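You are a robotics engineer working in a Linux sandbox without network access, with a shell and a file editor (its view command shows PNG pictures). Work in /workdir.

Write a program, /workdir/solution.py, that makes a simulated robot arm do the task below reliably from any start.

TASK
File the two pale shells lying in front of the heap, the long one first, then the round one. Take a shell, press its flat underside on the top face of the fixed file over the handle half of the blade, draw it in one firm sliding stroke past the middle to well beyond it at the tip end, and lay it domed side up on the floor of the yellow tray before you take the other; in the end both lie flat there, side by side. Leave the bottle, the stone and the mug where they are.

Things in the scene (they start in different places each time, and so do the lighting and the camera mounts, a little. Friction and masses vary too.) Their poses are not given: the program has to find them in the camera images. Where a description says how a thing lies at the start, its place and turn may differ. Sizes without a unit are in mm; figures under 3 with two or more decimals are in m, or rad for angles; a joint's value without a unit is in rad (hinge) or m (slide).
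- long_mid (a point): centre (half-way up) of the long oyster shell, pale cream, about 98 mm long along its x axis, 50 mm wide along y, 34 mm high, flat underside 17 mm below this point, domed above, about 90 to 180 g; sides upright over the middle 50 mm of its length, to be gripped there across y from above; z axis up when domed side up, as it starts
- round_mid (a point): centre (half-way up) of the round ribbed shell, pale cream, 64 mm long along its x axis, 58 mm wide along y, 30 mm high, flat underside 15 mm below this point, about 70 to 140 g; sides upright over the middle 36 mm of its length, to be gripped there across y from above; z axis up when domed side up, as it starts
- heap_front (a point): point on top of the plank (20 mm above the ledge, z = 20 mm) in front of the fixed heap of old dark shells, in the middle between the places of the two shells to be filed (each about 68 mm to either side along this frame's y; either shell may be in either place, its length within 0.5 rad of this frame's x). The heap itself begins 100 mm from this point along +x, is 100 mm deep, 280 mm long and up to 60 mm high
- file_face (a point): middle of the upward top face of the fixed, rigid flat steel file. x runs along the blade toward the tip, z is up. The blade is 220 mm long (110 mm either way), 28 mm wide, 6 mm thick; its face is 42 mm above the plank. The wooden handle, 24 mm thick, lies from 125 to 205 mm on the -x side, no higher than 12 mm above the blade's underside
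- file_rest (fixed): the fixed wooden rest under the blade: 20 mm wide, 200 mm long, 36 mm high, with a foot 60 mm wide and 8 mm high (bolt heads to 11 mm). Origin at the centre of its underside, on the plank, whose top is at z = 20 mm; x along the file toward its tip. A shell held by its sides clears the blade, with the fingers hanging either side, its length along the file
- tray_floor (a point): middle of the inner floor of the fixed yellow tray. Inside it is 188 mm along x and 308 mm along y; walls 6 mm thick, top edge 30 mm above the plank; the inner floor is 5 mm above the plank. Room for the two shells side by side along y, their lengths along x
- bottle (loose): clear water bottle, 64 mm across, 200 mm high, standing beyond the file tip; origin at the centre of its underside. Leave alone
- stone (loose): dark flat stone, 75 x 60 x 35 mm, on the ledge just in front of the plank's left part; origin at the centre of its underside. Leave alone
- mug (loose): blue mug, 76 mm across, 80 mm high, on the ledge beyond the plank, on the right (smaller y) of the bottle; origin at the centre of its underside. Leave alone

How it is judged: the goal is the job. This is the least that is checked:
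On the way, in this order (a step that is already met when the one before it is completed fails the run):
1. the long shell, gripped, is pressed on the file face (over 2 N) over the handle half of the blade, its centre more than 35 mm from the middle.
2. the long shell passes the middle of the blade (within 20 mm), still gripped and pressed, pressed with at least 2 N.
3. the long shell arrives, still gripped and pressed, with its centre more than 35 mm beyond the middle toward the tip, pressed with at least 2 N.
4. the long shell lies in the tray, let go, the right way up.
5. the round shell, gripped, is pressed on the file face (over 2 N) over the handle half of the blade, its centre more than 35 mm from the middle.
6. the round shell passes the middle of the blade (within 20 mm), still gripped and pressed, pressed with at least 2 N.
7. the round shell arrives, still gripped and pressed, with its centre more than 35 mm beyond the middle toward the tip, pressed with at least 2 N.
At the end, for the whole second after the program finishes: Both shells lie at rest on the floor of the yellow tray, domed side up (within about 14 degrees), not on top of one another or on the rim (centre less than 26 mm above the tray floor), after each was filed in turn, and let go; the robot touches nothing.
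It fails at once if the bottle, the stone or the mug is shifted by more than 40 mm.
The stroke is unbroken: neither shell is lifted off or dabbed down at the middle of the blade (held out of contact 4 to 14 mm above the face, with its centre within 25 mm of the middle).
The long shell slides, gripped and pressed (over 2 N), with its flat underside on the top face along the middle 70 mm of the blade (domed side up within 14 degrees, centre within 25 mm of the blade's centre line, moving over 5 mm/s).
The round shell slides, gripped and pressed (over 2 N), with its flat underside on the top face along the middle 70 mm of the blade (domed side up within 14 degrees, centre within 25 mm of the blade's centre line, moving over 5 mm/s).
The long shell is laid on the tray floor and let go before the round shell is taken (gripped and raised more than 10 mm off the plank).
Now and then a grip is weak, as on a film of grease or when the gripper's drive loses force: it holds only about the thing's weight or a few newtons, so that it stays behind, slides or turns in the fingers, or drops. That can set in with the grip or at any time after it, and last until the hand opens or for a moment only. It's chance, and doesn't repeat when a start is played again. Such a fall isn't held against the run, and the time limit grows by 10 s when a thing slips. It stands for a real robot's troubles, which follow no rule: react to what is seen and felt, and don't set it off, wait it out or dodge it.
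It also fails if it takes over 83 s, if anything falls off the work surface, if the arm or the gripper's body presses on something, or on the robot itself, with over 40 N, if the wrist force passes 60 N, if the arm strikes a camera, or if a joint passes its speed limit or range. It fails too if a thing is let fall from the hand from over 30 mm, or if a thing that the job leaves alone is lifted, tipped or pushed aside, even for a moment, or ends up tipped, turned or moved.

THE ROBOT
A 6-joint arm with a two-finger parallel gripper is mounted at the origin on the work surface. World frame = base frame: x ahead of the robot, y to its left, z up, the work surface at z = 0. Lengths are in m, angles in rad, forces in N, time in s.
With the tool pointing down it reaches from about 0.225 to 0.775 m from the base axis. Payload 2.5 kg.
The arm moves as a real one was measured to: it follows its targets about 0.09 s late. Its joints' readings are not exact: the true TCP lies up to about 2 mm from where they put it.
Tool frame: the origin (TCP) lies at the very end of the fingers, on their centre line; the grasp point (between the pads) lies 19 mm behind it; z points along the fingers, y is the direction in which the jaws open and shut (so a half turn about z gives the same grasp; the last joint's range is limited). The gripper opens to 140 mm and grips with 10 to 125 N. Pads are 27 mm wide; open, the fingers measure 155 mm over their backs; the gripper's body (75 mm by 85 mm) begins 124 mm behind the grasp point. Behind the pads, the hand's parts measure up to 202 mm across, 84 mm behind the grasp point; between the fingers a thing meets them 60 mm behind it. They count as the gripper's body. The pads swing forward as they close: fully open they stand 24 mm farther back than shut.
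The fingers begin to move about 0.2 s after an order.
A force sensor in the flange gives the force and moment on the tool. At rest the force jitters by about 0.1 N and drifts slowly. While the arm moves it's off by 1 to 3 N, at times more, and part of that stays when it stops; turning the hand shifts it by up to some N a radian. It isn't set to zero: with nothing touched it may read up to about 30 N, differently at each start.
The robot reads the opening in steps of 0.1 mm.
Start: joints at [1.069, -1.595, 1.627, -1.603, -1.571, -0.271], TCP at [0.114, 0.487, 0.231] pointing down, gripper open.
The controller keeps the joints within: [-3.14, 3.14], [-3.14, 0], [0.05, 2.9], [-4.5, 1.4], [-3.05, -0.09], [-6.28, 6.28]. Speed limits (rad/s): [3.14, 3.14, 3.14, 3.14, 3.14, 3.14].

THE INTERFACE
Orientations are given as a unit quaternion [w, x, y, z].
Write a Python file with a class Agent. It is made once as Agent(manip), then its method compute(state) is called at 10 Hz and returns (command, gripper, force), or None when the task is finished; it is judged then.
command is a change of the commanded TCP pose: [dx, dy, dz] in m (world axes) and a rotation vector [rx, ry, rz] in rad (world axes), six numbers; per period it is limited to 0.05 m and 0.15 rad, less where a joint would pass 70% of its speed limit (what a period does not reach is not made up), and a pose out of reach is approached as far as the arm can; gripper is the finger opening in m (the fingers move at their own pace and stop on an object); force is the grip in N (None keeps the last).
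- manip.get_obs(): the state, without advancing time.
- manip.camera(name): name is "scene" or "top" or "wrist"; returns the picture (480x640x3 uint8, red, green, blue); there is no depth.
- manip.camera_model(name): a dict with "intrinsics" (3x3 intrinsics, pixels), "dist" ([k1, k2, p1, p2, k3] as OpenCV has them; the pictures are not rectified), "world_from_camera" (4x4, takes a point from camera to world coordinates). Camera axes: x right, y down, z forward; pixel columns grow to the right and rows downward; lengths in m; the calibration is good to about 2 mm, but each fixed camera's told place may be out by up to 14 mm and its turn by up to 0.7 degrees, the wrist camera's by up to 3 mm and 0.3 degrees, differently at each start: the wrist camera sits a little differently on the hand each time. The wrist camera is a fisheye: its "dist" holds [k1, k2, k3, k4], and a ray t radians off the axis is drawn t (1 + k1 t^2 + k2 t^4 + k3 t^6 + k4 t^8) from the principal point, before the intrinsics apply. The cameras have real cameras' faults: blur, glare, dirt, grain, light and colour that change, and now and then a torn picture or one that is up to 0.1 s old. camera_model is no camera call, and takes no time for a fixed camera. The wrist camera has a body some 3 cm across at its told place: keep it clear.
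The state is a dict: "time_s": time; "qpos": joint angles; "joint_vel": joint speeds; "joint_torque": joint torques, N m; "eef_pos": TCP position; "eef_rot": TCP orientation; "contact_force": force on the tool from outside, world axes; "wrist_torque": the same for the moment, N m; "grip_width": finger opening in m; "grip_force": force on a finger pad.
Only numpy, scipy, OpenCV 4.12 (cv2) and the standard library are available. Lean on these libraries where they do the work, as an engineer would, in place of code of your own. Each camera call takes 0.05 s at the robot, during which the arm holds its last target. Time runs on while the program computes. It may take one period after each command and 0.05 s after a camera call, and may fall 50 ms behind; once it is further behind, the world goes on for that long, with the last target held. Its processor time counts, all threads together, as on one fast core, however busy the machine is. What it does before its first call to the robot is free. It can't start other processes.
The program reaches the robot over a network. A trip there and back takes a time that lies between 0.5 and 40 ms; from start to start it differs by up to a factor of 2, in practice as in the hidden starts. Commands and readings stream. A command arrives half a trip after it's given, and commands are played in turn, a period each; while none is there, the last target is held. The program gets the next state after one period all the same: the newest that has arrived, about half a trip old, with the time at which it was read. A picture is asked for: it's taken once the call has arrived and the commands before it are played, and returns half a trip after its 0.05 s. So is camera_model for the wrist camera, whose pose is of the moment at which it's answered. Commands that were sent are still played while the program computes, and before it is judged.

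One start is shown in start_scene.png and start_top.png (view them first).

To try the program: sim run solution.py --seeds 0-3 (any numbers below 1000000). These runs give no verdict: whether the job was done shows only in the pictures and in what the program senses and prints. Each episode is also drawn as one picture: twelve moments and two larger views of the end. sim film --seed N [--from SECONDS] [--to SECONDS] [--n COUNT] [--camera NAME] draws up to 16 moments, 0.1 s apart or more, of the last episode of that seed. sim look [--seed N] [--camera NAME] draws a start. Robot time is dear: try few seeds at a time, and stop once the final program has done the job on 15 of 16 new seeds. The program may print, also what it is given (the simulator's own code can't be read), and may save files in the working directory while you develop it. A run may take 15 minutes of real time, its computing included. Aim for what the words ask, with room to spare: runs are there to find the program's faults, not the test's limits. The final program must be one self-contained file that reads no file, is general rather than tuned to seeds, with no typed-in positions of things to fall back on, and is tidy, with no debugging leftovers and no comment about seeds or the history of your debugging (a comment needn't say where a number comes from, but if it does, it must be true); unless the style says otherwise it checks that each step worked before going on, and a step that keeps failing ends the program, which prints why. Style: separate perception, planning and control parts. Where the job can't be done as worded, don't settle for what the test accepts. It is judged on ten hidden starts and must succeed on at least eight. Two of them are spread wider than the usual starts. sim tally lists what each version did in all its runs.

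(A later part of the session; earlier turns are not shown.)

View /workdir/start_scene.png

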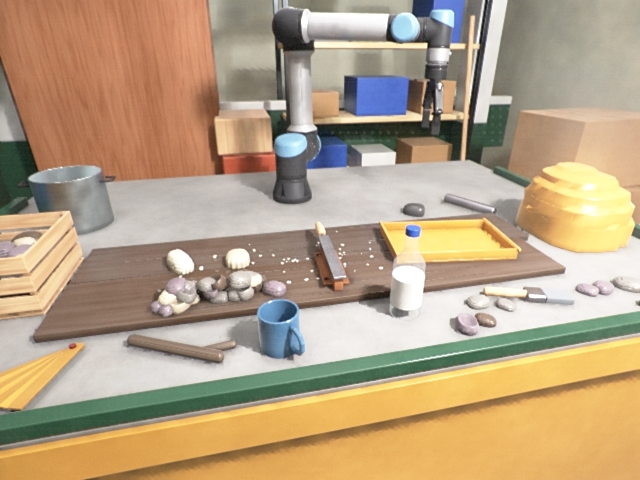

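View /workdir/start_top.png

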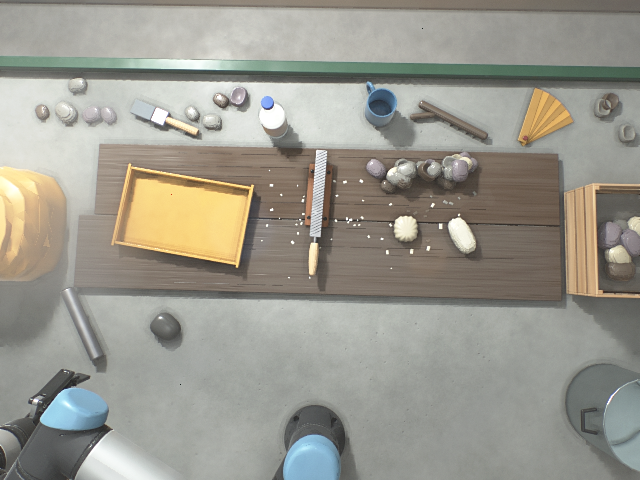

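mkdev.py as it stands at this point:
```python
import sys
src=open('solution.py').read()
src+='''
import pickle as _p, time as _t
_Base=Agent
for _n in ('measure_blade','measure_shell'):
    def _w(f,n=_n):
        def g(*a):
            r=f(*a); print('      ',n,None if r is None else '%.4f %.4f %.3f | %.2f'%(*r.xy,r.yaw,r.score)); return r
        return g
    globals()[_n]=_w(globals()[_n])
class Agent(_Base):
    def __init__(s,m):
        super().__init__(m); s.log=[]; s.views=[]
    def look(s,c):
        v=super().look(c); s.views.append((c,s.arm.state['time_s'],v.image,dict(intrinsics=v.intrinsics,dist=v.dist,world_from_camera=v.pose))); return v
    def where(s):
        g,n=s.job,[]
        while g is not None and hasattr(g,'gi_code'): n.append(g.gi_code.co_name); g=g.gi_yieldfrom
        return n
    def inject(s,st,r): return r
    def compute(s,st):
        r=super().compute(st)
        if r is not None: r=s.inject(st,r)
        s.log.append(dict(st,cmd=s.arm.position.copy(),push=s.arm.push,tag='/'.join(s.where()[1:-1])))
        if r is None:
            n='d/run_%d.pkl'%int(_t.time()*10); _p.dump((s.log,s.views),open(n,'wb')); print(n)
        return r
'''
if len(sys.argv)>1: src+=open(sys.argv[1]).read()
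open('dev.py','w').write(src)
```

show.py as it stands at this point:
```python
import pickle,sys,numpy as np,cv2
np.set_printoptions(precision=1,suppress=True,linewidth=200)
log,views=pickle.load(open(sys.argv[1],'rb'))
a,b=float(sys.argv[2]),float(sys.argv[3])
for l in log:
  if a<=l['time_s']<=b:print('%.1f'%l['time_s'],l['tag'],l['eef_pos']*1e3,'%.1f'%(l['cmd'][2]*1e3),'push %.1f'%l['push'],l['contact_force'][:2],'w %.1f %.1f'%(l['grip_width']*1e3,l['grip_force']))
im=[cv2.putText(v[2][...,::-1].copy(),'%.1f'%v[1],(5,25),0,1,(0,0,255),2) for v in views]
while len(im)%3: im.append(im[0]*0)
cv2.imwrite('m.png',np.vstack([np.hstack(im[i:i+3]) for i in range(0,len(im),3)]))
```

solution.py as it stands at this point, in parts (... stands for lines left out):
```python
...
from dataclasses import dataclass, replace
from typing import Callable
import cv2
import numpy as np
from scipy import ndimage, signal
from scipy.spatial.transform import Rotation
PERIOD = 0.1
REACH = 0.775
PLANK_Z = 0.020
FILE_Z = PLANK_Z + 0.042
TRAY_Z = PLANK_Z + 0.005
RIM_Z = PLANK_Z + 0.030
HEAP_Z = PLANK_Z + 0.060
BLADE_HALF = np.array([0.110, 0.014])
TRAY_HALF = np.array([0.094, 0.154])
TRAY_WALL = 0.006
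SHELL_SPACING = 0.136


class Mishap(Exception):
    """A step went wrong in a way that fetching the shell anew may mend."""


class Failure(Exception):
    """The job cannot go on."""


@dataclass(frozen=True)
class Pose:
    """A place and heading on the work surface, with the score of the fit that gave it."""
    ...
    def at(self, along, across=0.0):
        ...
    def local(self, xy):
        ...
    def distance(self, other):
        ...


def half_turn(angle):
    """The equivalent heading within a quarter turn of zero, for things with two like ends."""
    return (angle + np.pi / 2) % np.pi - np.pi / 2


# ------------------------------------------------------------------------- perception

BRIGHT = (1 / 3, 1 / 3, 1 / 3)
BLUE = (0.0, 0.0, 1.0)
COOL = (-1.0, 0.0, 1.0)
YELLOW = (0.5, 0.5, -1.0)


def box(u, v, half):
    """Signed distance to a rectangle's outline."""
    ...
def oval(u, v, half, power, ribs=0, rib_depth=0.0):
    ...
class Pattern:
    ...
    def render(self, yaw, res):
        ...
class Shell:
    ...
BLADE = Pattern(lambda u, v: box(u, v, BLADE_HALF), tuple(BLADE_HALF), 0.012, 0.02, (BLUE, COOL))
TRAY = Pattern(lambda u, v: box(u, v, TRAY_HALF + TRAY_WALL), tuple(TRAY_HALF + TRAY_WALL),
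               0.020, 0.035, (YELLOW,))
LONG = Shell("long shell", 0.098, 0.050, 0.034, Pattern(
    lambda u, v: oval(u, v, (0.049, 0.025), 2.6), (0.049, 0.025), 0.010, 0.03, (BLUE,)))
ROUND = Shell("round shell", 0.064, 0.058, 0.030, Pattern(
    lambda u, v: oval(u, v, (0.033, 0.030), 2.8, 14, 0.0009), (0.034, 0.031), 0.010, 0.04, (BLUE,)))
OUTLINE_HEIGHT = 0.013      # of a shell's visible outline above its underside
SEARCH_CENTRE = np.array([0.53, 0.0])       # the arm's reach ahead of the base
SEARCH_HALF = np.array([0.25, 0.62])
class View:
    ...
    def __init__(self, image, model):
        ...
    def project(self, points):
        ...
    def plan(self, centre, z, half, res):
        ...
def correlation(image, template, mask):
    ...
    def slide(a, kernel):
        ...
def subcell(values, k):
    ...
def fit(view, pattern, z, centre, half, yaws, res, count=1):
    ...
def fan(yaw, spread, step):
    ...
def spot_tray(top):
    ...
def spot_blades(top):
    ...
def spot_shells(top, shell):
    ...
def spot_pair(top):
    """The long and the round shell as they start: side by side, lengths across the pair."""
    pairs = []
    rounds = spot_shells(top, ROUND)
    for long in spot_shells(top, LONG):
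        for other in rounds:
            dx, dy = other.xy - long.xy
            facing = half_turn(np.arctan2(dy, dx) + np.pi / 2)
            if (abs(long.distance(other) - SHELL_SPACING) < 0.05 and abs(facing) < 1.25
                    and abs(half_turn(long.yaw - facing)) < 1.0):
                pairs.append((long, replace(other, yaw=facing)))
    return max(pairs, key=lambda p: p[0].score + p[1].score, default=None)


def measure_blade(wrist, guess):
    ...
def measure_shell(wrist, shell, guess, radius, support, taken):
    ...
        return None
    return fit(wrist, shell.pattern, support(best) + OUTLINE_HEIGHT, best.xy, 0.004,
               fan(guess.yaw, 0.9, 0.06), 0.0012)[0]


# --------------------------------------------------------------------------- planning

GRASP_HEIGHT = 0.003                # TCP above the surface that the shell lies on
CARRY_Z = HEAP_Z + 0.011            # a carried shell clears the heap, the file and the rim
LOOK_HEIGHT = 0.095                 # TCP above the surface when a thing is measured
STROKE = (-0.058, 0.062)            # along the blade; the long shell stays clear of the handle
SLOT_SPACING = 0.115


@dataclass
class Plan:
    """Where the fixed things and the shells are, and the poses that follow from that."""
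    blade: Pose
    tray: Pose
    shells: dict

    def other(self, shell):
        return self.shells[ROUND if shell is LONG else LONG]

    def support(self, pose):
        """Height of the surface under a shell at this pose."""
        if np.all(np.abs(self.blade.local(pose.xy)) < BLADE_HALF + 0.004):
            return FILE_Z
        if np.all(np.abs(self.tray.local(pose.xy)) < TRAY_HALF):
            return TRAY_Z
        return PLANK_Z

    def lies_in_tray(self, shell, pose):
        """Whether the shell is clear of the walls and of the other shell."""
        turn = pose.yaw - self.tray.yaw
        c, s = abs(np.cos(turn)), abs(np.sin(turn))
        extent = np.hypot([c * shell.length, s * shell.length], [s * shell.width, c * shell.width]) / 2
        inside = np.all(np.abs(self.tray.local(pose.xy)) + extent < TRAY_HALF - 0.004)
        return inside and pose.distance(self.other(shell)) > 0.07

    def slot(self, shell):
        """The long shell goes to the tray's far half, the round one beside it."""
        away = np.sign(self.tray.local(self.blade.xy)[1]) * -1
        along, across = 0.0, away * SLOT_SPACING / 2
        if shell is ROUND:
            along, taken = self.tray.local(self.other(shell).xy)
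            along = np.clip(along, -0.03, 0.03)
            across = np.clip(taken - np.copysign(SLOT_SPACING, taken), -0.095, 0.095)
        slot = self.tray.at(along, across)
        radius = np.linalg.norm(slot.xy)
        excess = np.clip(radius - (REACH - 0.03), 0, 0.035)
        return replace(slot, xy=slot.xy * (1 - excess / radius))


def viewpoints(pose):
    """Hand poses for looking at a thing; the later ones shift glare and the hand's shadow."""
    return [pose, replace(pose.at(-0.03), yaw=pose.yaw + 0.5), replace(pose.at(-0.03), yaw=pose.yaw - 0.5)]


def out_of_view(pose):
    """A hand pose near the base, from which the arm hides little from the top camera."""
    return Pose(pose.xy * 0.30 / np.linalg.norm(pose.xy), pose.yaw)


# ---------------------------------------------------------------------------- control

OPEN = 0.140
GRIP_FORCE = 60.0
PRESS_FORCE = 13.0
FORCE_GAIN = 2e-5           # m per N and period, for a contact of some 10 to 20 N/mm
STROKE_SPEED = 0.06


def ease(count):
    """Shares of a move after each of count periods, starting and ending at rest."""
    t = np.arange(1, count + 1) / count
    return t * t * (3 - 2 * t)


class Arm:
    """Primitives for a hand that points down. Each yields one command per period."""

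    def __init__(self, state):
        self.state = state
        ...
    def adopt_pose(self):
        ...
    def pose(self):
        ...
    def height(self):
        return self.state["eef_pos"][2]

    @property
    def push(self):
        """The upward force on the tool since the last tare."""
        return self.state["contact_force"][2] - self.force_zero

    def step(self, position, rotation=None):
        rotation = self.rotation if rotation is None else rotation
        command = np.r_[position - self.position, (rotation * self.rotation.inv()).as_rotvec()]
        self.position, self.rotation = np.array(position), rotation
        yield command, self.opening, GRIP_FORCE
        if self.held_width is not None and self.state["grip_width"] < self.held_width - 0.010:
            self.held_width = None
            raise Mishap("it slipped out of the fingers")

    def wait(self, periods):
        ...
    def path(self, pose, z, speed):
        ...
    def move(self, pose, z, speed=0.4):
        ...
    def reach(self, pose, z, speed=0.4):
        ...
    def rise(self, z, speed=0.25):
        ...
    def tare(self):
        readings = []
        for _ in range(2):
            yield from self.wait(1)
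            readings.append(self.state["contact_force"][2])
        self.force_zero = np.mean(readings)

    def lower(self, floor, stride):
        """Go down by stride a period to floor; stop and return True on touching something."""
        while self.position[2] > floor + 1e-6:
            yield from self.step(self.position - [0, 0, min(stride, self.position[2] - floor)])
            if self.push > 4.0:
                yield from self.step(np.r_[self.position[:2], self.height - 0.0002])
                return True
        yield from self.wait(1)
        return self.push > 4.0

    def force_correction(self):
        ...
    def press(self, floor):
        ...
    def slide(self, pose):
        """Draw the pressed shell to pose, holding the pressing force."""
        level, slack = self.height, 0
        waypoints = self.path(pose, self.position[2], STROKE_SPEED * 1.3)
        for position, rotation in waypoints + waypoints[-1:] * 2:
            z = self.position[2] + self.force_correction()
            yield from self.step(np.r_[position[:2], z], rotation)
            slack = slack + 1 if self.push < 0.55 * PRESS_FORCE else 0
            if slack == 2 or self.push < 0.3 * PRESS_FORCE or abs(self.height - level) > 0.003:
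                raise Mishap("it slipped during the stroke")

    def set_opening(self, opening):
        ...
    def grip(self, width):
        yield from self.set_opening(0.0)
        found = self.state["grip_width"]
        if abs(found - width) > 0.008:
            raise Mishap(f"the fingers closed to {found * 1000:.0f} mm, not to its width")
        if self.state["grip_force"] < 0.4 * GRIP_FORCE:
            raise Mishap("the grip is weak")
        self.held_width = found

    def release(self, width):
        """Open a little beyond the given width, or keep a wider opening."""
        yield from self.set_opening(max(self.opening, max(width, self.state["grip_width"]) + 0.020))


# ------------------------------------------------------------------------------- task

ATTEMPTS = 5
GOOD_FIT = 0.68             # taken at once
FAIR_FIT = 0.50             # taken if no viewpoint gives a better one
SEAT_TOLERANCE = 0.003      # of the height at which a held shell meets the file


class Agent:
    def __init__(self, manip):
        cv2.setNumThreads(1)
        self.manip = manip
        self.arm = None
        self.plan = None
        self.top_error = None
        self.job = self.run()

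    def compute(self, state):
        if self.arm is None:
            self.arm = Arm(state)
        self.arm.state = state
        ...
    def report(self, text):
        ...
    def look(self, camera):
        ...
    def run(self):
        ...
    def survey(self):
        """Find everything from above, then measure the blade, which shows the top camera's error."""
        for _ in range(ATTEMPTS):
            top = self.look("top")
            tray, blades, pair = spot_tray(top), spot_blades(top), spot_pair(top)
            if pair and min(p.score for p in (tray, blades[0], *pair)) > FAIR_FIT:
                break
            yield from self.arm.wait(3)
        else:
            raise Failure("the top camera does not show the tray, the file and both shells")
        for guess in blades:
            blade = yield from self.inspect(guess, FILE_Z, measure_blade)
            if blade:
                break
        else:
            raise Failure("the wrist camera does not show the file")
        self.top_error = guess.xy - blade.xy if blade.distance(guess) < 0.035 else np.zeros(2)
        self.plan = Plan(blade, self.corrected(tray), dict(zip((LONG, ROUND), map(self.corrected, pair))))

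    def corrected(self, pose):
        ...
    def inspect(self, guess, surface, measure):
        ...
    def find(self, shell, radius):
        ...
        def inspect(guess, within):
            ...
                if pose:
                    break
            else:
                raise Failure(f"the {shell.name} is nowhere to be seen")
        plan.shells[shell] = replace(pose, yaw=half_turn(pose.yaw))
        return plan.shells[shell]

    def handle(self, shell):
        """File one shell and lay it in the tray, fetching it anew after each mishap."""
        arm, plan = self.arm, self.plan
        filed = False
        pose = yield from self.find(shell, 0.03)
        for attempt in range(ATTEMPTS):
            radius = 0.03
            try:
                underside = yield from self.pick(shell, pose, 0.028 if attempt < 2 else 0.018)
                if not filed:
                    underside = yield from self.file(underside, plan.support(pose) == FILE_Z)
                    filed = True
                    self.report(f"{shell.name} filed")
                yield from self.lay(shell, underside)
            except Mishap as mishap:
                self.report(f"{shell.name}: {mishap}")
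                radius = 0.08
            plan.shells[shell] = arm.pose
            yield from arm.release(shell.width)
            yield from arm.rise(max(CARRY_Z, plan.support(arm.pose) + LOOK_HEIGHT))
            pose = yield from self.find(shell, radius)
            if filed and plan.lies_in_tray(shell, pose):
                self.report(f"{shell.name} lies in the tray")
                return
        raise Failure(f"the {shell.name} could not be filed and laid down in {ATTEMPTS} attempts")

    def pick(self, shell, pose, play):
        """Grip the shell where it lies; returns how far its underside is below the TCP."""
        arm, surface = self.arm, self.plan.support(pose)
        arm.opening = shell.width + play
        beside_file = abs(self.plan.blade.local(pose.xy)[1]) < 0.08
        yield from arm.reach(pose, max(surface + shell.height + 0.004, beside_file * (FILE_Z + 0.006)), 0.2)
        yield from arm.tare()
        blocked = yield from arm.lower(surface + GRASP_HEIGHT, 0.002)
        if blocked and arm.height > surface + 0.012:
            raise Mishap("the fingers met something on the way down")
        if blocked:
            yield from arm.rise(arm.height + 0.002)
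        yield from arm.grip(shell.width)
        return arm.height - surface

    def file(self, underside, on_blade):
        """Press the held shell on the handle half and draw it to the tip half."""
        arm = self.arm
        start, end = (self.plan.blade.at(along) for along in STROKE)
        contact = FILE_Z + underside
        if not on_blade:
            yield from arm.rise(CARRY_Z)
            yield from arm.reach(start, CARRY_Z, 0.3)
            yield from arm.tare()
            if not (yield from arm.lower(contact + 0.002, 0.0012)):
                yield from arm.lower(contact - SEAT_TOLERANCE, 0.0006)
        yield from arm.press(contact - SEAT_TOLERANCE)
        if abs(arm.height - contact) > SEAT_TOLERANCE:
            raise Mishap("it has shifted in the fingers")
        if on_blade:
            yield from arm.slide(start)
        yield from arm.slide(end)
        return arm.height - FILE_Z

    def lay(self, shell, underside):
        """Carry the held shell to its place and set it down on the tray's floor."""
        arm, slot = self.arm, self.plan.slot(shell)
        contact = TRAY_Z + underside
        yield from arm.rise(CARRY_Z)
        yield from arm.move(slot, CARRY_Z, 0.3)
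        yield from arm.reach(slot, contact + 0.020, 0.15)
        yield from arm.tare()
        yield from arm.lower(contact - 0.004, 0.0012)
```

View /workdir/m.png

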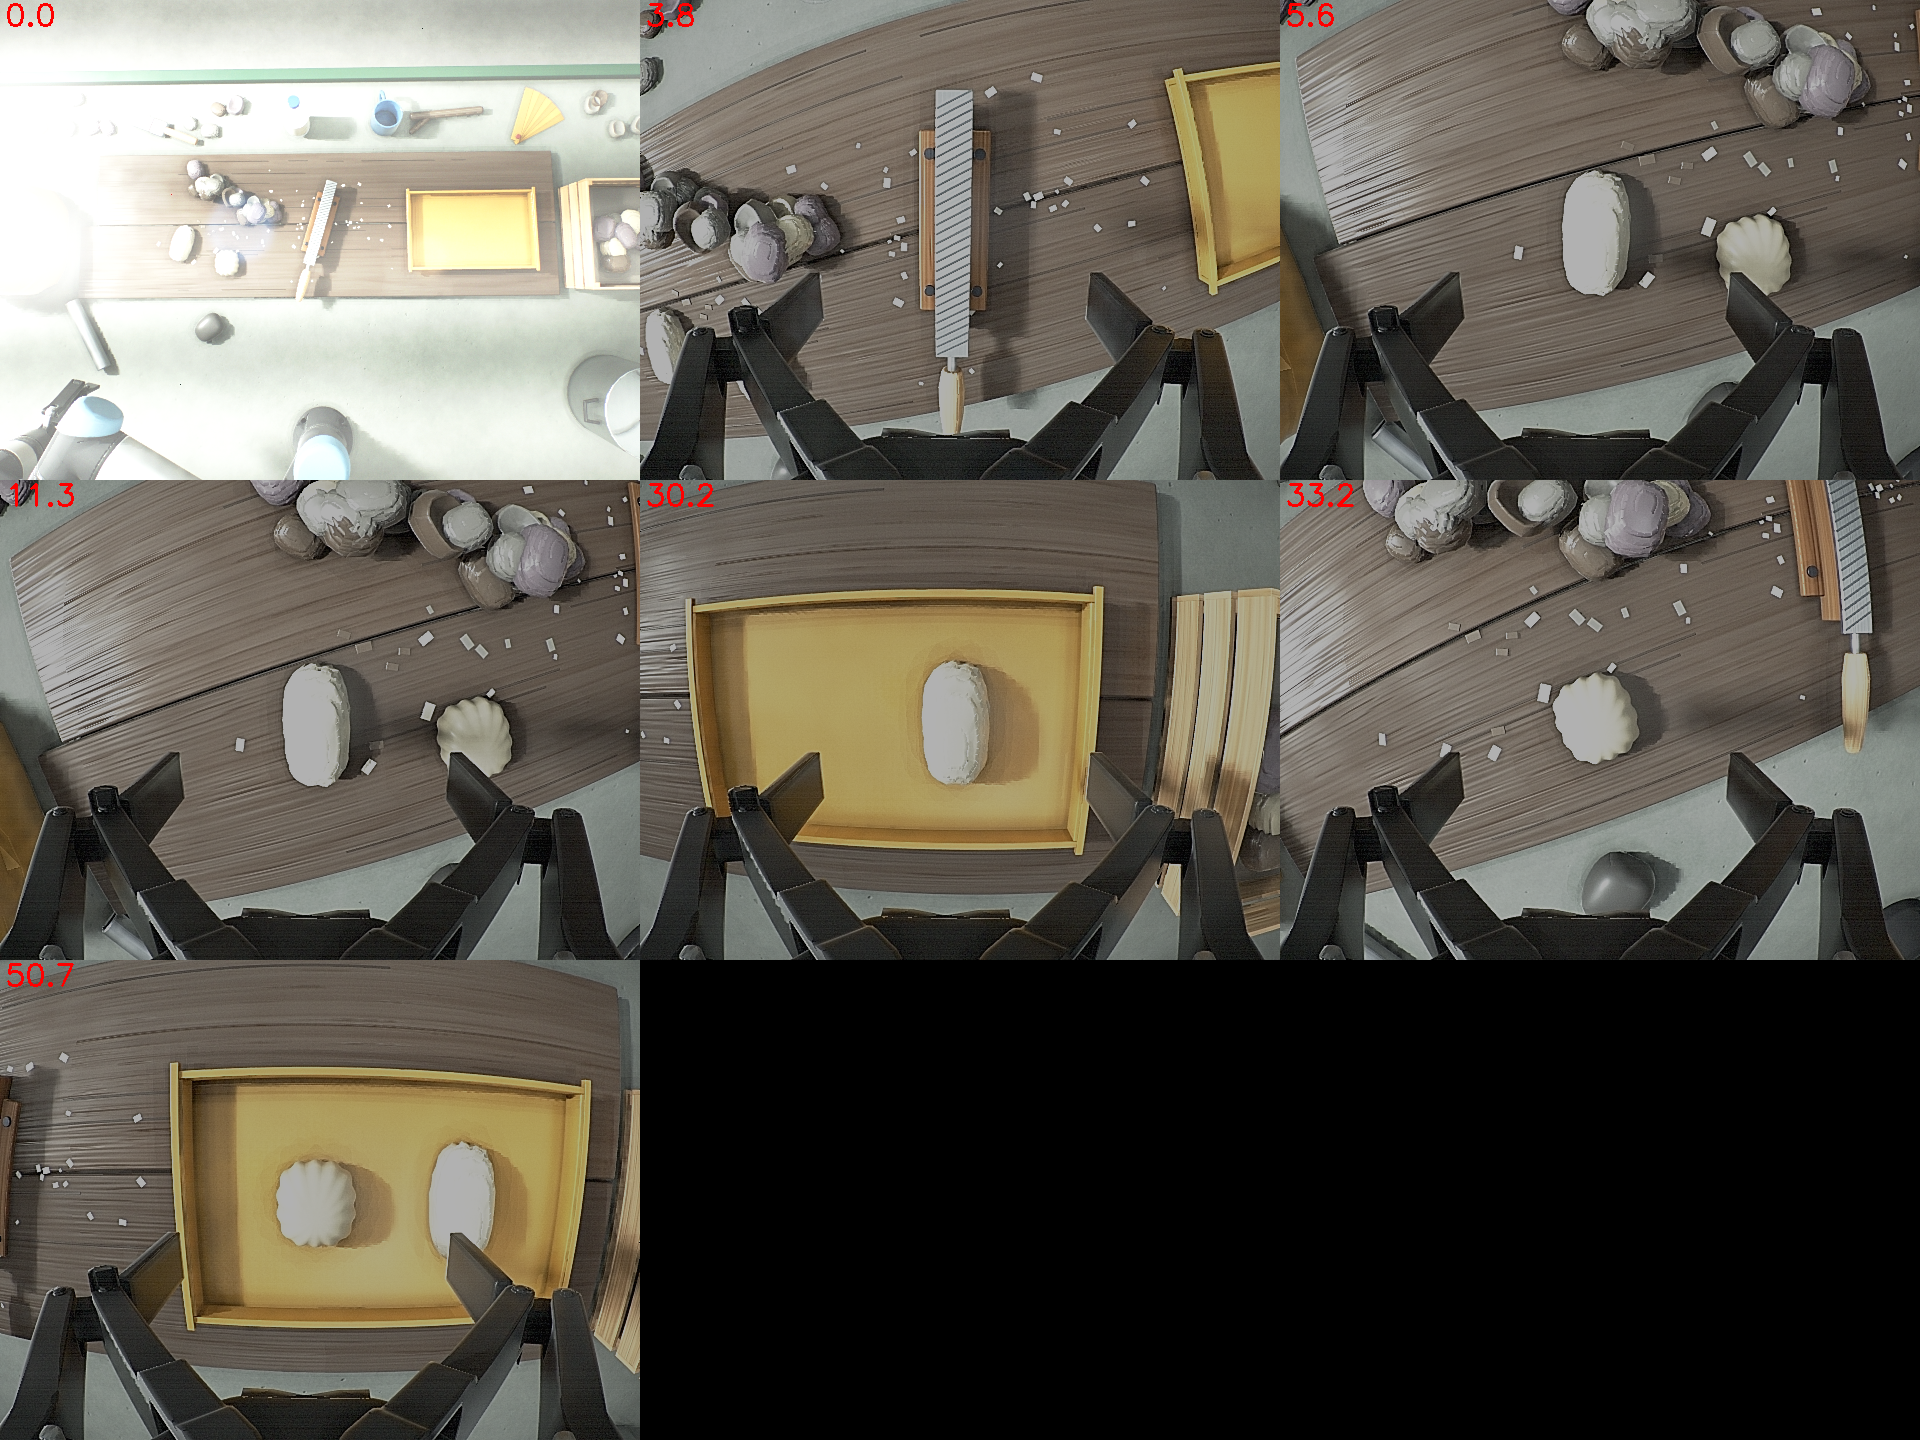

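```bash
cd /workdir; python3 - <<'E'
s=open('solution.py').read()
s=s.replace('''self.state["grip_width"] < self.held_width - 0.010:''','''self.state["grip_width"] < 0.4 * self.held_width:''')
open('solution.py','w').write(s)
E
cat > inj1.py <<'E'
class Agent(Agent):
    k=0;left=0
    def conds(s,w,a,b,t):
        return ['file' in w and 'reach' in w and 0.10<abs(b[1])<0.16,
         'slide' in w and b[0]>-0.005,
         'lay' in w and 'reach' in w,
         'file' in w and 'lower' in w and a.height<0.088,
         'lay' in w and 'move' in w and abs(t[1])<0.175]
    def inject(s,st,r):
        if s.plan is None: return r
        a=s.arm; c=s.conds(s.where(),a,s.plan.blade.local(a.pose.xy),s.plan.tray.local(a.pose.xy))
        if s.left==0 and a.held_width and s.k<len(c) and c[s.k]:
            print('   INJECT',s.k,'%.1f'%st['time_s']); s.k+=1; s.left=3; s.w=a.held_width+0.004
        if s.left:
            s.left-=1; return r[0],s.w,r[2]
        return r
E
python3 mkdev.py inj1.py; sim run dev.py --seeds 12-13
```

```text
seed 12: ran (27.93 s, 1.96 s of it while the program computed)
  peaks (forces smoothed over 0.04 s; joint_speed as a share of its limit): {'wrist_N': 42.71, 'joint_speed': 0.28}
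  printed:
           measure_blade 0.5946 0.0353 -0.197 | 0.82
           measure_shell 0.5253 -0.2181 -0.162 | 0.87
       INJECT 0 9.8
     10.5 s  long shell: it slipped out of the fingers
           measure_shell 0.5373 -0.0115 -0.190 | 0.87
           measure_shell 0.5372 -0.0103 -0.201 | 0.88
     15.2 s  long shell: the fingers met something on the way down
           measure_shell 0.5369 -0.0102 -0.202 | 0.89
     18.4 s  long shell: the fingers met something on the way down
           measure_shell 0.5371 -0.0103 -0.205 | 0.89
     21.6 s  long shell: the fingers met something on the way down
           measure_shell 0.5373 -0.0103 -0.204 | 0.88
     24.9 s  long shell: the fingers met something on the way down
           measure_shell 0.5371 -0.0103 -0.204 | 0.88
     26.4 s  stopped: the long shell could not be filed and laid down in 5 attempts
    d/run_17992196463.pkl
seed 13: ran (27.89 s, 1.95 s of it while the program computed)
  peaks (forces smoothed over 0.04 s; joint_speed as a share of its limit): {'wrist_N': 44.23, 'joint_speed': 0.27}
  printed:
           measure_blade 0.6036 0.0008 -0.146 | 0.83
           measure_shell 0.5342 -0.2125 -0.137 | 0.88
       INJECT 0 9.8
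     10.4 s  long shell: it slipped out of the fingers
           measure_shell 0.5328 -0.0407 -0.242 | 0.90
           measure_shell 0.5327 -0.0380 -0.262 | 0.91
     15.1 s  long shell: the fingers met something on the way down
           measure_shell 0.5329 -0.0377 -0.265 | 0.90
     18.3 s  long shell: the fingers met something on the way down
           measure_shell 0.5329 -0.0377 -0.265 | 0.90
     21.6 s  long shell: the fingers met something on the way down
           measure_shell 0.5329 -0.0377 -0.264 | 0.90
     24.9 s  long shell: the fingers met something on the way down
           measure_shell 0.5329 -0.0377 -0.264 | 0.90
     26.4 s  stopped: the long shell could not be filed and laid down in 5 attempts
    d/run_17992196479.pkl
seed 12 drawn, picture: /workdir/pics/film_7_12.png
seed 13 drawn, picture: /workdir/pics/film_7_13.png
2 run
```

```bash
cd /workdir; python3 show.py d/run_17992196463.pkl 9.7 10.6;python3 show.py d/run_17992196463.pkl 14.6 15.6; sim film --seed 12 --from 9.8 --to 10.9 --n 12 --camera wrist
```

View /workdir/m.png

```text
9.7 handle/file/reach/move [ 529.1 -139.6   90.8] 91.0 push -2.6 [ 5. 13.] w 48.0 61.5
9.8 handle/file/reach/move [ 530.4 -112.7   90.9] 91.0 push -3.7 [ 5.6 14.6] w 48.0 61.5
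9.9 handle/file/reach/move [531.7 -84.7  90.9] 91.0 push -2.0 [ 4.7 13.4] w 48.0 61.5
10.0 handle/file/reach/move [533.  -56.7  90.9] 91.0 push -1.6 [ 4.4 13.7] w 48.0 61.5
10.1 handle/file/reach/move [534.3 -30.   91. ] 91.0 push -1.7 [ 4.3 14.1] w 52.0 0.1
10.2 handle/file/reach/move [535.4  -5.6  91. ] 91.0 push -1.0 [ 4.3 14.4] w 52.0 0.0
10.3 handle/file/reach/move [536.3  15.3  91. ] 91.0 push -1.1 [ 6.  13.5] w 52.0 0.0
10.4 handle/file/reach/move [537.   31.6  91. ] 91.0 push -0.2 [ 4.  15.4] w 33.8 0.0
10.5 handle/release/set_opening/wait [537.5  42.   91. ] 91.0 push -0.4 [ 4.  14.6] w 8.8 0.0
14.7 handle/pick/lower [537.2 -10.3  63.9] 60.0 push -1.2 [ 5.  14.8] w 78.0 0.0
14.8 handle/pick/lower [537.2 -10.3  61.9] 58.0 push -0.7 [ 4.9 13.8] w 78.0 0.0
14.9 handle/pick/lower [537.2 -10.3  59.9] 56.0 push 0.3 [ 4.2 14.4] w 78.0 0.0
15.0 handle/pick/lower [537.2 -10.3  57.9] 54.0 push -0.5 [ 4.2 13.3] w 78.0 0.0
15.1 handle/pick/lower [537.4 -10.2  56.5] 56.3 push 29.2 [-8.3 14.3] w 78.0 14.6
15.2 handle/release/set_opening/wait [537.5 -10.2  56.5] 56.3 push 32.0 [-11.9  14.5] w 78.0 16.4
15.3 handle/release/set_opening/wait [537.2 -10.2  56.8] 56.3 push 7.6 [-0.7 13.6] w 78.0 4.2
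15.4 handle/release/set_opening/wait [537.3 -10.2  56.8] 56.3 push 8.4 [-0.3 13.6] w 78.0 4.6
15.5 handle/release/set_opening/wait [537.2 -10.3  56.5] 56.3 push -0.6 [ 4.6 14.5] w 95.8 0.0
15.6 handle/release/set_opening/wait [537.2 -10.3  56.4] 56.3 push -0.6 [ 4.6 14.4] w 98.0 0.0
picture: /workdir/pics/part_0_12.png
```

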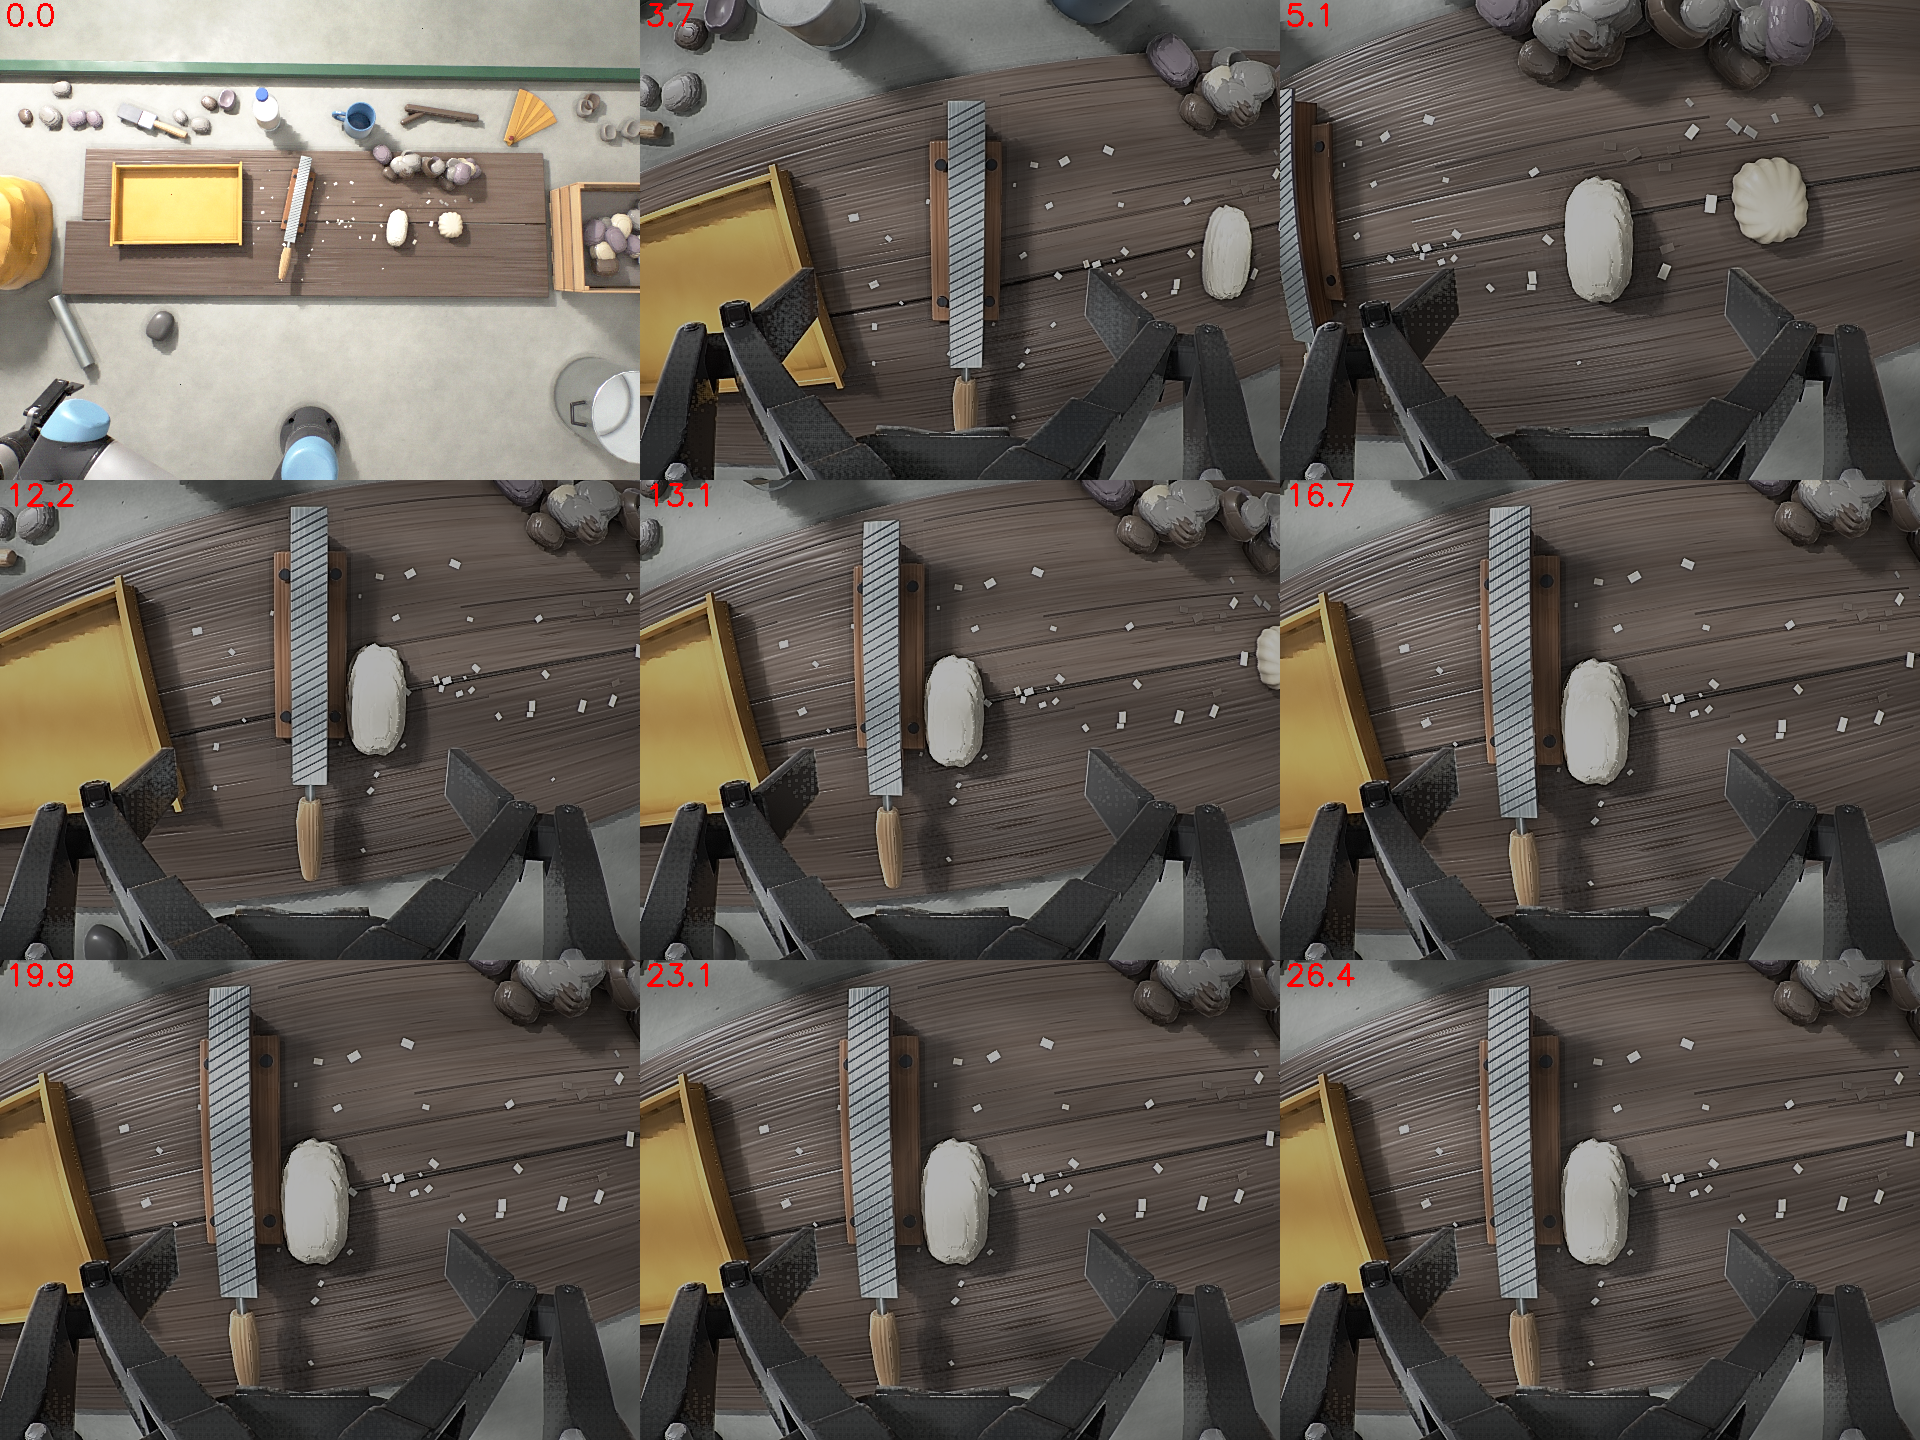

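```bash
cd /workdir; python3 - <<'E'
s=open('solution.py').read()
def rep(a,b):
    global s
    assert s.count(a)==1,a
    s=s.replace(a,b)
def between(a,b,new):
    global s
    i=s.index(a); j=s.index(b,i) if b else len(s)
    s=s[:i]+new+s[j:]
between('GRASP_HEIGHT = 0.003','    def support(self, pose)','''GRASP_HEIGHT = 0.003                # TCP above the surface that the shell lies on
CARRY_Z = HEAP_Z + 0.011            # a carried shell clears the heap, the file and the rim
LOOK_HEIGHT = 0.095                 # TCP above the surface when a thing is measured
STROKE = (-0.058, 0.062)            # along the blade; the long shell stays clear of the handle
SLOT_SPACING = 0.115
FINGER_WIDTH, FINGER_THICKNESS = 0.027, 0.008


@dataclass(frozen=True)
class Grasp:
    hand: Pose
    turn: float             # of the hand against the shell: none, or a quarter for the ends
    width: float            # of the shell between the pads
    opening: float
    surface: float          # height of what the shell lies on
    clear_z: float          # above this the fingers can meet nothing

    def hand_for(self, pose):
        """The hand pose that brings the held shell to pose."""
        return replace(pose, yaw=pose.yaw + self.turn)


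class Plan:
    """Where the fixed things and the shells are, and the poses that follow from that."""

    def __init__(self, blade, tray, long, round_):
        self.blade, self.tray = blade, tray
        self.shells = {LONG: long, ROUND: round_}
        heap = Pose((long.xy + round_.xy) / 2, facing(long, round_)).at(0.15)
        x, y = TRAY_HALF + TRAY_WALL / 2
        self.obstacles = [      # pose, half length and width, height of the top
            (blade, BLADE_HALF, FILE_Z),
            (blade, (0.100, 0.030), PLANK_Z + 0.011),
            (blade.at(-0.160), (0.050, 0.012), FILE_Z + 0.006),
            (heap, (0.050, 0.140), HEAP_Z),
            *[(tray.at(side * x, 0), (TRAY_WALL / 2, y), RIM_Z) for side in (-1, 1)],
            *[(tray.at(0, side * y), (x, TRAY_WALL / 2), RIM_Z) for side in (-1, 1)]]

    def other(self, shell):
        """The pose of the shell that is not this one."""
        return self.shells[ROUND if shell is LONG else LONG]

    def finger_room(self, shell, hand, opening, surface):
        """The gap from the lowered fingers to each obstacle, with that obstacle's height."""
        other = ROUND if shell is LONG else LONG
        neighbour = (self.shells[other], (other.length / 2, other.width / 2), TRAY_Z + other.height)
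        points = [hand.at(along, side * (opening / 2 + out)).xy for side in (-1, 1)
                  for along in np.linspace(-0.5, 0.5, 5) * FINGER_WIDTH for out in (0, FINGER_THICKNESS)]
        return [(min(box(*pose.local(p), half) for p in points), top)
                for pose, half, top in self.obstacles + [neighbour] if top > surface + GRASP_HEIGHT]

    def grasp(self, shell, refusals):
        """The first grasp with room for the fingers: by the sides, or failing that by the ends.

        Each refusal, a descent of the fingers that was blocked, moves on to the next one.
        """
        pose = self.shells[shell]
        surface = self.support(pose)
        kinds = [(0.0, shell.width, 0.028), (0.0, shell.width, 0.016)]
        if surface != FILE_Z:
            kinds.append((-np.copysign(np.pi / 2, pose.yaw), shell.length, 0.024))
        options = []
        for turn, width, play in kinds:
            hand = replace(pose, yaw=pose.yaw + turn)
            room = self.finger_room(shell, hand, width + play, surface)
            clear_z = max([surface + shell.height] + [top for gap, top in room if gap < 0.025]) + 0.003
            options.append((min(gap for gap, _ in room), Grasp(hand, turn, width, width + play, surface, clear_z)))
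        options.sort(key=lambda option: -min(option[0], 0.005))
        return options[refusals % len(options)][1]

''')
rep('''        away = np.sign(self.tray.local(self.blade.xy)[1]) * -1
        along, across = 0.0, away * SLOT_SPACING / 2
''','''        along, across = 0.0, -np.copysign(SLOT_SPACING / 2, self.tray.local(self.blade.xy)[1])
''')
rep('''

# ------------------------------------------------------------------------- perception
''','''

def facing(a, b):
    """The heading away from the base, square to the line between two poses."""
    dx, dy = b.xy - a.xy
    return half_turn(np.arctan2(dy, dx) + np.pi / 2)


# ------------------------------------------------------------------------- perception
''')
between('            dx, dy = other.xy - long.xy','    return max(pairs','''            yaw = facing(long, other)
            if (abs(long.distance(other) - SHELL_SPACING) < 0.05 and abs(yaw) < 1.25
                    and abs(half_turn(long.yaw - yaw)) < 1.0):
                pairs.append((long, replace(other, yaw=yaw)))
''')
rep('''class Failure(Exception):''','''class Blocked(Mishap):
    """The fingers met something on their way down to a shell."""


class Failure(Exception):''')
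rep('''STROKE_SPEED = 0.06
''','''TOUCH_FORCE = 4.0
STROKE_SPEED = 0.08
''')
s=s.replace('self.push > 4.0','self.push > TOUCH_FORCE').replace('STROKE_SPEED * 1.3','STROKE_SPEED')
rep('def lower(self, floor, stride):','def lower(self, floor, stride=0.0012):')
rep('''    def step(self, position''','''    @property
    def grip_is_weak(self):
        return self.state["grip_force"] < 0.4 * GRIP_FORCE

    def step(self, position''')
rep('''        if self.state["grip_force"] < 0.4 * GRIP_FORCE:
            raise''','''        if self.grip_is_weak:
            raise''')
between('    def release(self','# ------------------------------------------------------------------------------- task','''    def release(self, width):
        """If the fingers are closed, open them a little beyond the given width."""
        if self.opening == 0.0:
            yield from self.set_opening(min(OPEN, max(width, self.state["grip_width"]) + 0.018))

    def set_down(self, pose, z):
        """Lower the held thing until it touches, which is expected with the TCP at z."""
        yield from self.reach(pose, z + 0.020, 0.15)
        yield from self.tare()
        yield from self.lower(z - 0.004)

    def lift(self):
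        """Raise the held thing to carrying height; put it back if the grip has weakened."""
        pose, z = self.pose, self.height
        yield from self.rise(CARRY_Z, 0.2)
        if self.grip_is_weak:
            yield from self.set_down(pose, z)
            raise Mishap("the grip weakened")


''')
rep('dict(zip((LONG, ROUND), map(self.corrected, pair))))','*map(self.corrected, pair))')
rep('ATTEMPTS = 5','ATTEMPTS = 6')
between('    def handle(self',None,'''    def handle(self, shell):
        """File one shell and lay it in the tray, fetching it anew after each mishap."""
        arm, plan = self.arm, self.plan
        filed, refusals = False, 0
        home = yield from self.find(shell, 0.03)
        for _ in range(ATTEMPTS):
            grasp, radius = plan.grasp(shell, refusals), 0.03
            try:
                underside = yield from self.pick(grasp)
                refusals = 0
                if grasp.turn and not filed:
                    self.report(f"{shell.name}: moving it by its ends to where its sides are free")
                    yield from self.lay(grasp.hand_for(home), plan.support(home) + underside)
                else:
                    if not filed:
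                        underside = yield from self.file(underside, grasp.surface == FILE_Z)
                        filed = True
                        self.report(f"{shell.name} filed")
                    yield from self.lay(grasp.hand_for(plan.slot(shell)), TRAY_Z + underside)
            except Mishap as mishap:
                self.report(f"{shell.name}: {mishap}")
                refusals += isinstance(mishap, Blocked)
                radius = 0.09
            plan.shells[shell] = replace(arm.pose, yaw=arm.pose.yaw - grasp.turn)
            yield from arm.release(grasp.width)
            yield from arm.rise(plan.support(arm.pose) + LOOK_HEIGHT)
            pose = yield from self.find(shell, radius)
            if filed and plan.lies_in_tray(shell, pose):
                self.report(f"{shell.name} lies in the tray")
                return
        raise Failure(f"the {shell.name} could not be filed and laid down in {ATTEMPTS} attempts")

    def pick(self, grasp):
        """Grip a shell where it lies; returns how far its underside is below the TCP."""
        arm = self.arm
        arm.opening = grasp.opening
        if grasp.turn:
            yield from arm.move(grasp.hand, arm.position[2])
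        yield from arm.reach(grasp.hand, grasp.clear_z, 0.2)
        yield from arm.tare()
        if (yield from arm.lower(grasp.surface + GRASP_HEIGHT)):
            if arm.height > grasp.surface + 0.012:
                raise Blocked("the fingers met something on the way down")
            yield from arm.rise(arm.height + 0.004)
        yield from arm.grip(grasp.width)
        return arm.height - grasp.surface

    def file(self, underside, on_blade):
        """Press the held shell on the handle half and draw it to the tip half.

        A shell that already lies on the blade is slid back to the start, never lifted there.
        Returns how far the underside is below the TCP.
        """
        arm = self.arm
        start, end = (self.plan.blade.at(along) for along in STROKE)
        contact = FILE_Z + underside
        if not on_blade:
            yield from arm.lift()
            yield from arm.reach(start, CARRY_Z, 0.3)
            yield from arm.tare()
            if not (yield from arm.lower(contact + 0.002)):
                yield from arm.lower(contact - SEAT_TOLERANCE, 0.0006)
        yield from arm.press(contact - SEAT_TOLERANCE)
        if abs(arm.height - contact) > SEAT_TOLERANCE:
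            raise Mishap("it has shifted in the fingers")
        if on_blade:
            yield from arm.slide(start)
        yield from arm.slide(end)
        return arm.height - FILE_Z

    def lay(self, hand, z):
        """Carry the held shell to a hand pose and set it down there."""
        yield from self.arm.lift()
        yield from self.arm.move(hand, CARRY_Z, 0.3)
        yield from self.arm.set_down(hand, z)
''')
open('solution.py','w').write(s)
E
cat > inj1.py <<'E'
class Agent(Agent):
    k=0;left=0
    def conds(s,w,a,b,t):
        return ['file' in w and 'reach' in w and 0.10<abs(b[1])<0.16,
         'slide' in w and b[0]>-0.005,
         'lay' in w and 'set_down' in w,
         'file' in w and 'lower' in w and a.height<0.088,
         'lay' in w and 'move' in w and 'lift' not in w and abs(t[1])<0.30]
    def inject(s,st,r):
        if s.plan is None: return r
        a=s.arm; c=s.conds(s.where(),a,s.plan.blade.local(a.pose.xy),s.plan.tray.local(a.pose.xy))
        if s.left==0 and a.held_width and s.k<len(c) and c[s.k]:
            print('   INJECT',s.k,'%.1f'%st['time_s']); s.k+=1; s.left=3; s.w=a.held_width+0.004
        if s.left:
            s.left-=1; return r[0],s.w,r[2]
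        return r
E
python3 mkdev.py inj1.py; sim run dev.py --seeds 12-13
```

```text
seed 12: ran (65.57 s, 1.9 s of it while the program computed)
  peaks (forces smoothed over 0.04 s; joint_speed as a share of its limit): {'wrist_N': 14.26, 'joint_speed': 0.37}
  printed:
           measure_blade 0.5946 0.0353 -0.197 | 0.81
           measure_shell 0.5253 -0.2181 -0.163 | 0.87
       INJECT 0 10.8
     11.5 s  long shell: it slipped out of the fingers
           measure_shell 0.5362 -0.0108 -0.201 | 0.87
           measure_shell 0.5369 -0.0099 -0.218 | 0.88
     20.9 s  long shell: the fingers closed to 87 mm, not to its width
           measure_shell 0.5378 -0.0103 -0.224 | 0.89
     30.9 s  long shell: the fingers closed to 87 mm, not to its width
           measure_shell 0.5383 -0.0106 -0.227 | 0.89
     40.8 s  long shell: the fingers closed to 87 mm, not to its width
           measure_shell 0.5392 -0.0108 -0.230 | 0.88
     50.8 s  long shell: the fingers closed to 87 mm, not to its width
           measure_shell 0.5400 -0.0111 -0.234 | 0.88
     60.7 s  long shell: the fingers closed to 87 mm, not to its width
           measure_shell 0.5407 -0.0114 -0.237 | 0.89
     64.0 s  stopped: the long shell could not be filed and laid down in 6 attempts
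    d/run_17992197947.pkl
seed 13: ran (70.33 s, 1.7 s of it while the program computed)
  peaks (forces smoothed over 0.04 s; joint_speed as a share of its limit): {'wrist_N': 10.81, 'joint_speed': 0.38}
  printed:
           measure_blade 0.6036 0.0008 -0.146 | 0.83
           measure_shell 0.5342 -0.2125 -0.137 | 0.88
       INJECT 0 10.6
     11.3 s  long shell: it slipped out of the fingers
           measure_shell 0.5328 -0.0407 -0.241 | 0.90
           measure_shell 0.5327 -0.0380 -0.262 | 0.91
     21.8 s  long shell: the fingers closed to 87 mm, not to its width
           measure_shell 0.5321 -0.0374 -0.242 | 0.90
     32.7 s  long shell: the fingers closed to 87 mm, not to its width
           measure_shell 0.5314 -0.0377 -0.243 | 0.90
     43.6 s  long shell: the fingers closed to 87 mm, not to its width
           measure_shell 0.5307 -0.0379 -0.246 | 0.90
     54.5 s  long shell: the fingers closed to 87 mm, not to its width
           measure_shell 0.5300 -0.0379 -0.246 | 0.90
     65.5 s  long shell: the fingers closed to 87 mm, not to its width
           measure_shell 0.5294 -0.0380 -0.247 | 0.90
     68.8 s  stopped: the long shell could not be filed and laid down in 6 attempts
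    d/run_17992197958.pkl
seed 12 drawn, picture: /workdir/pics/film_9_12.png
seed 13 drawn, picture: /workdir/pics/film_9_13.png
2 run
```

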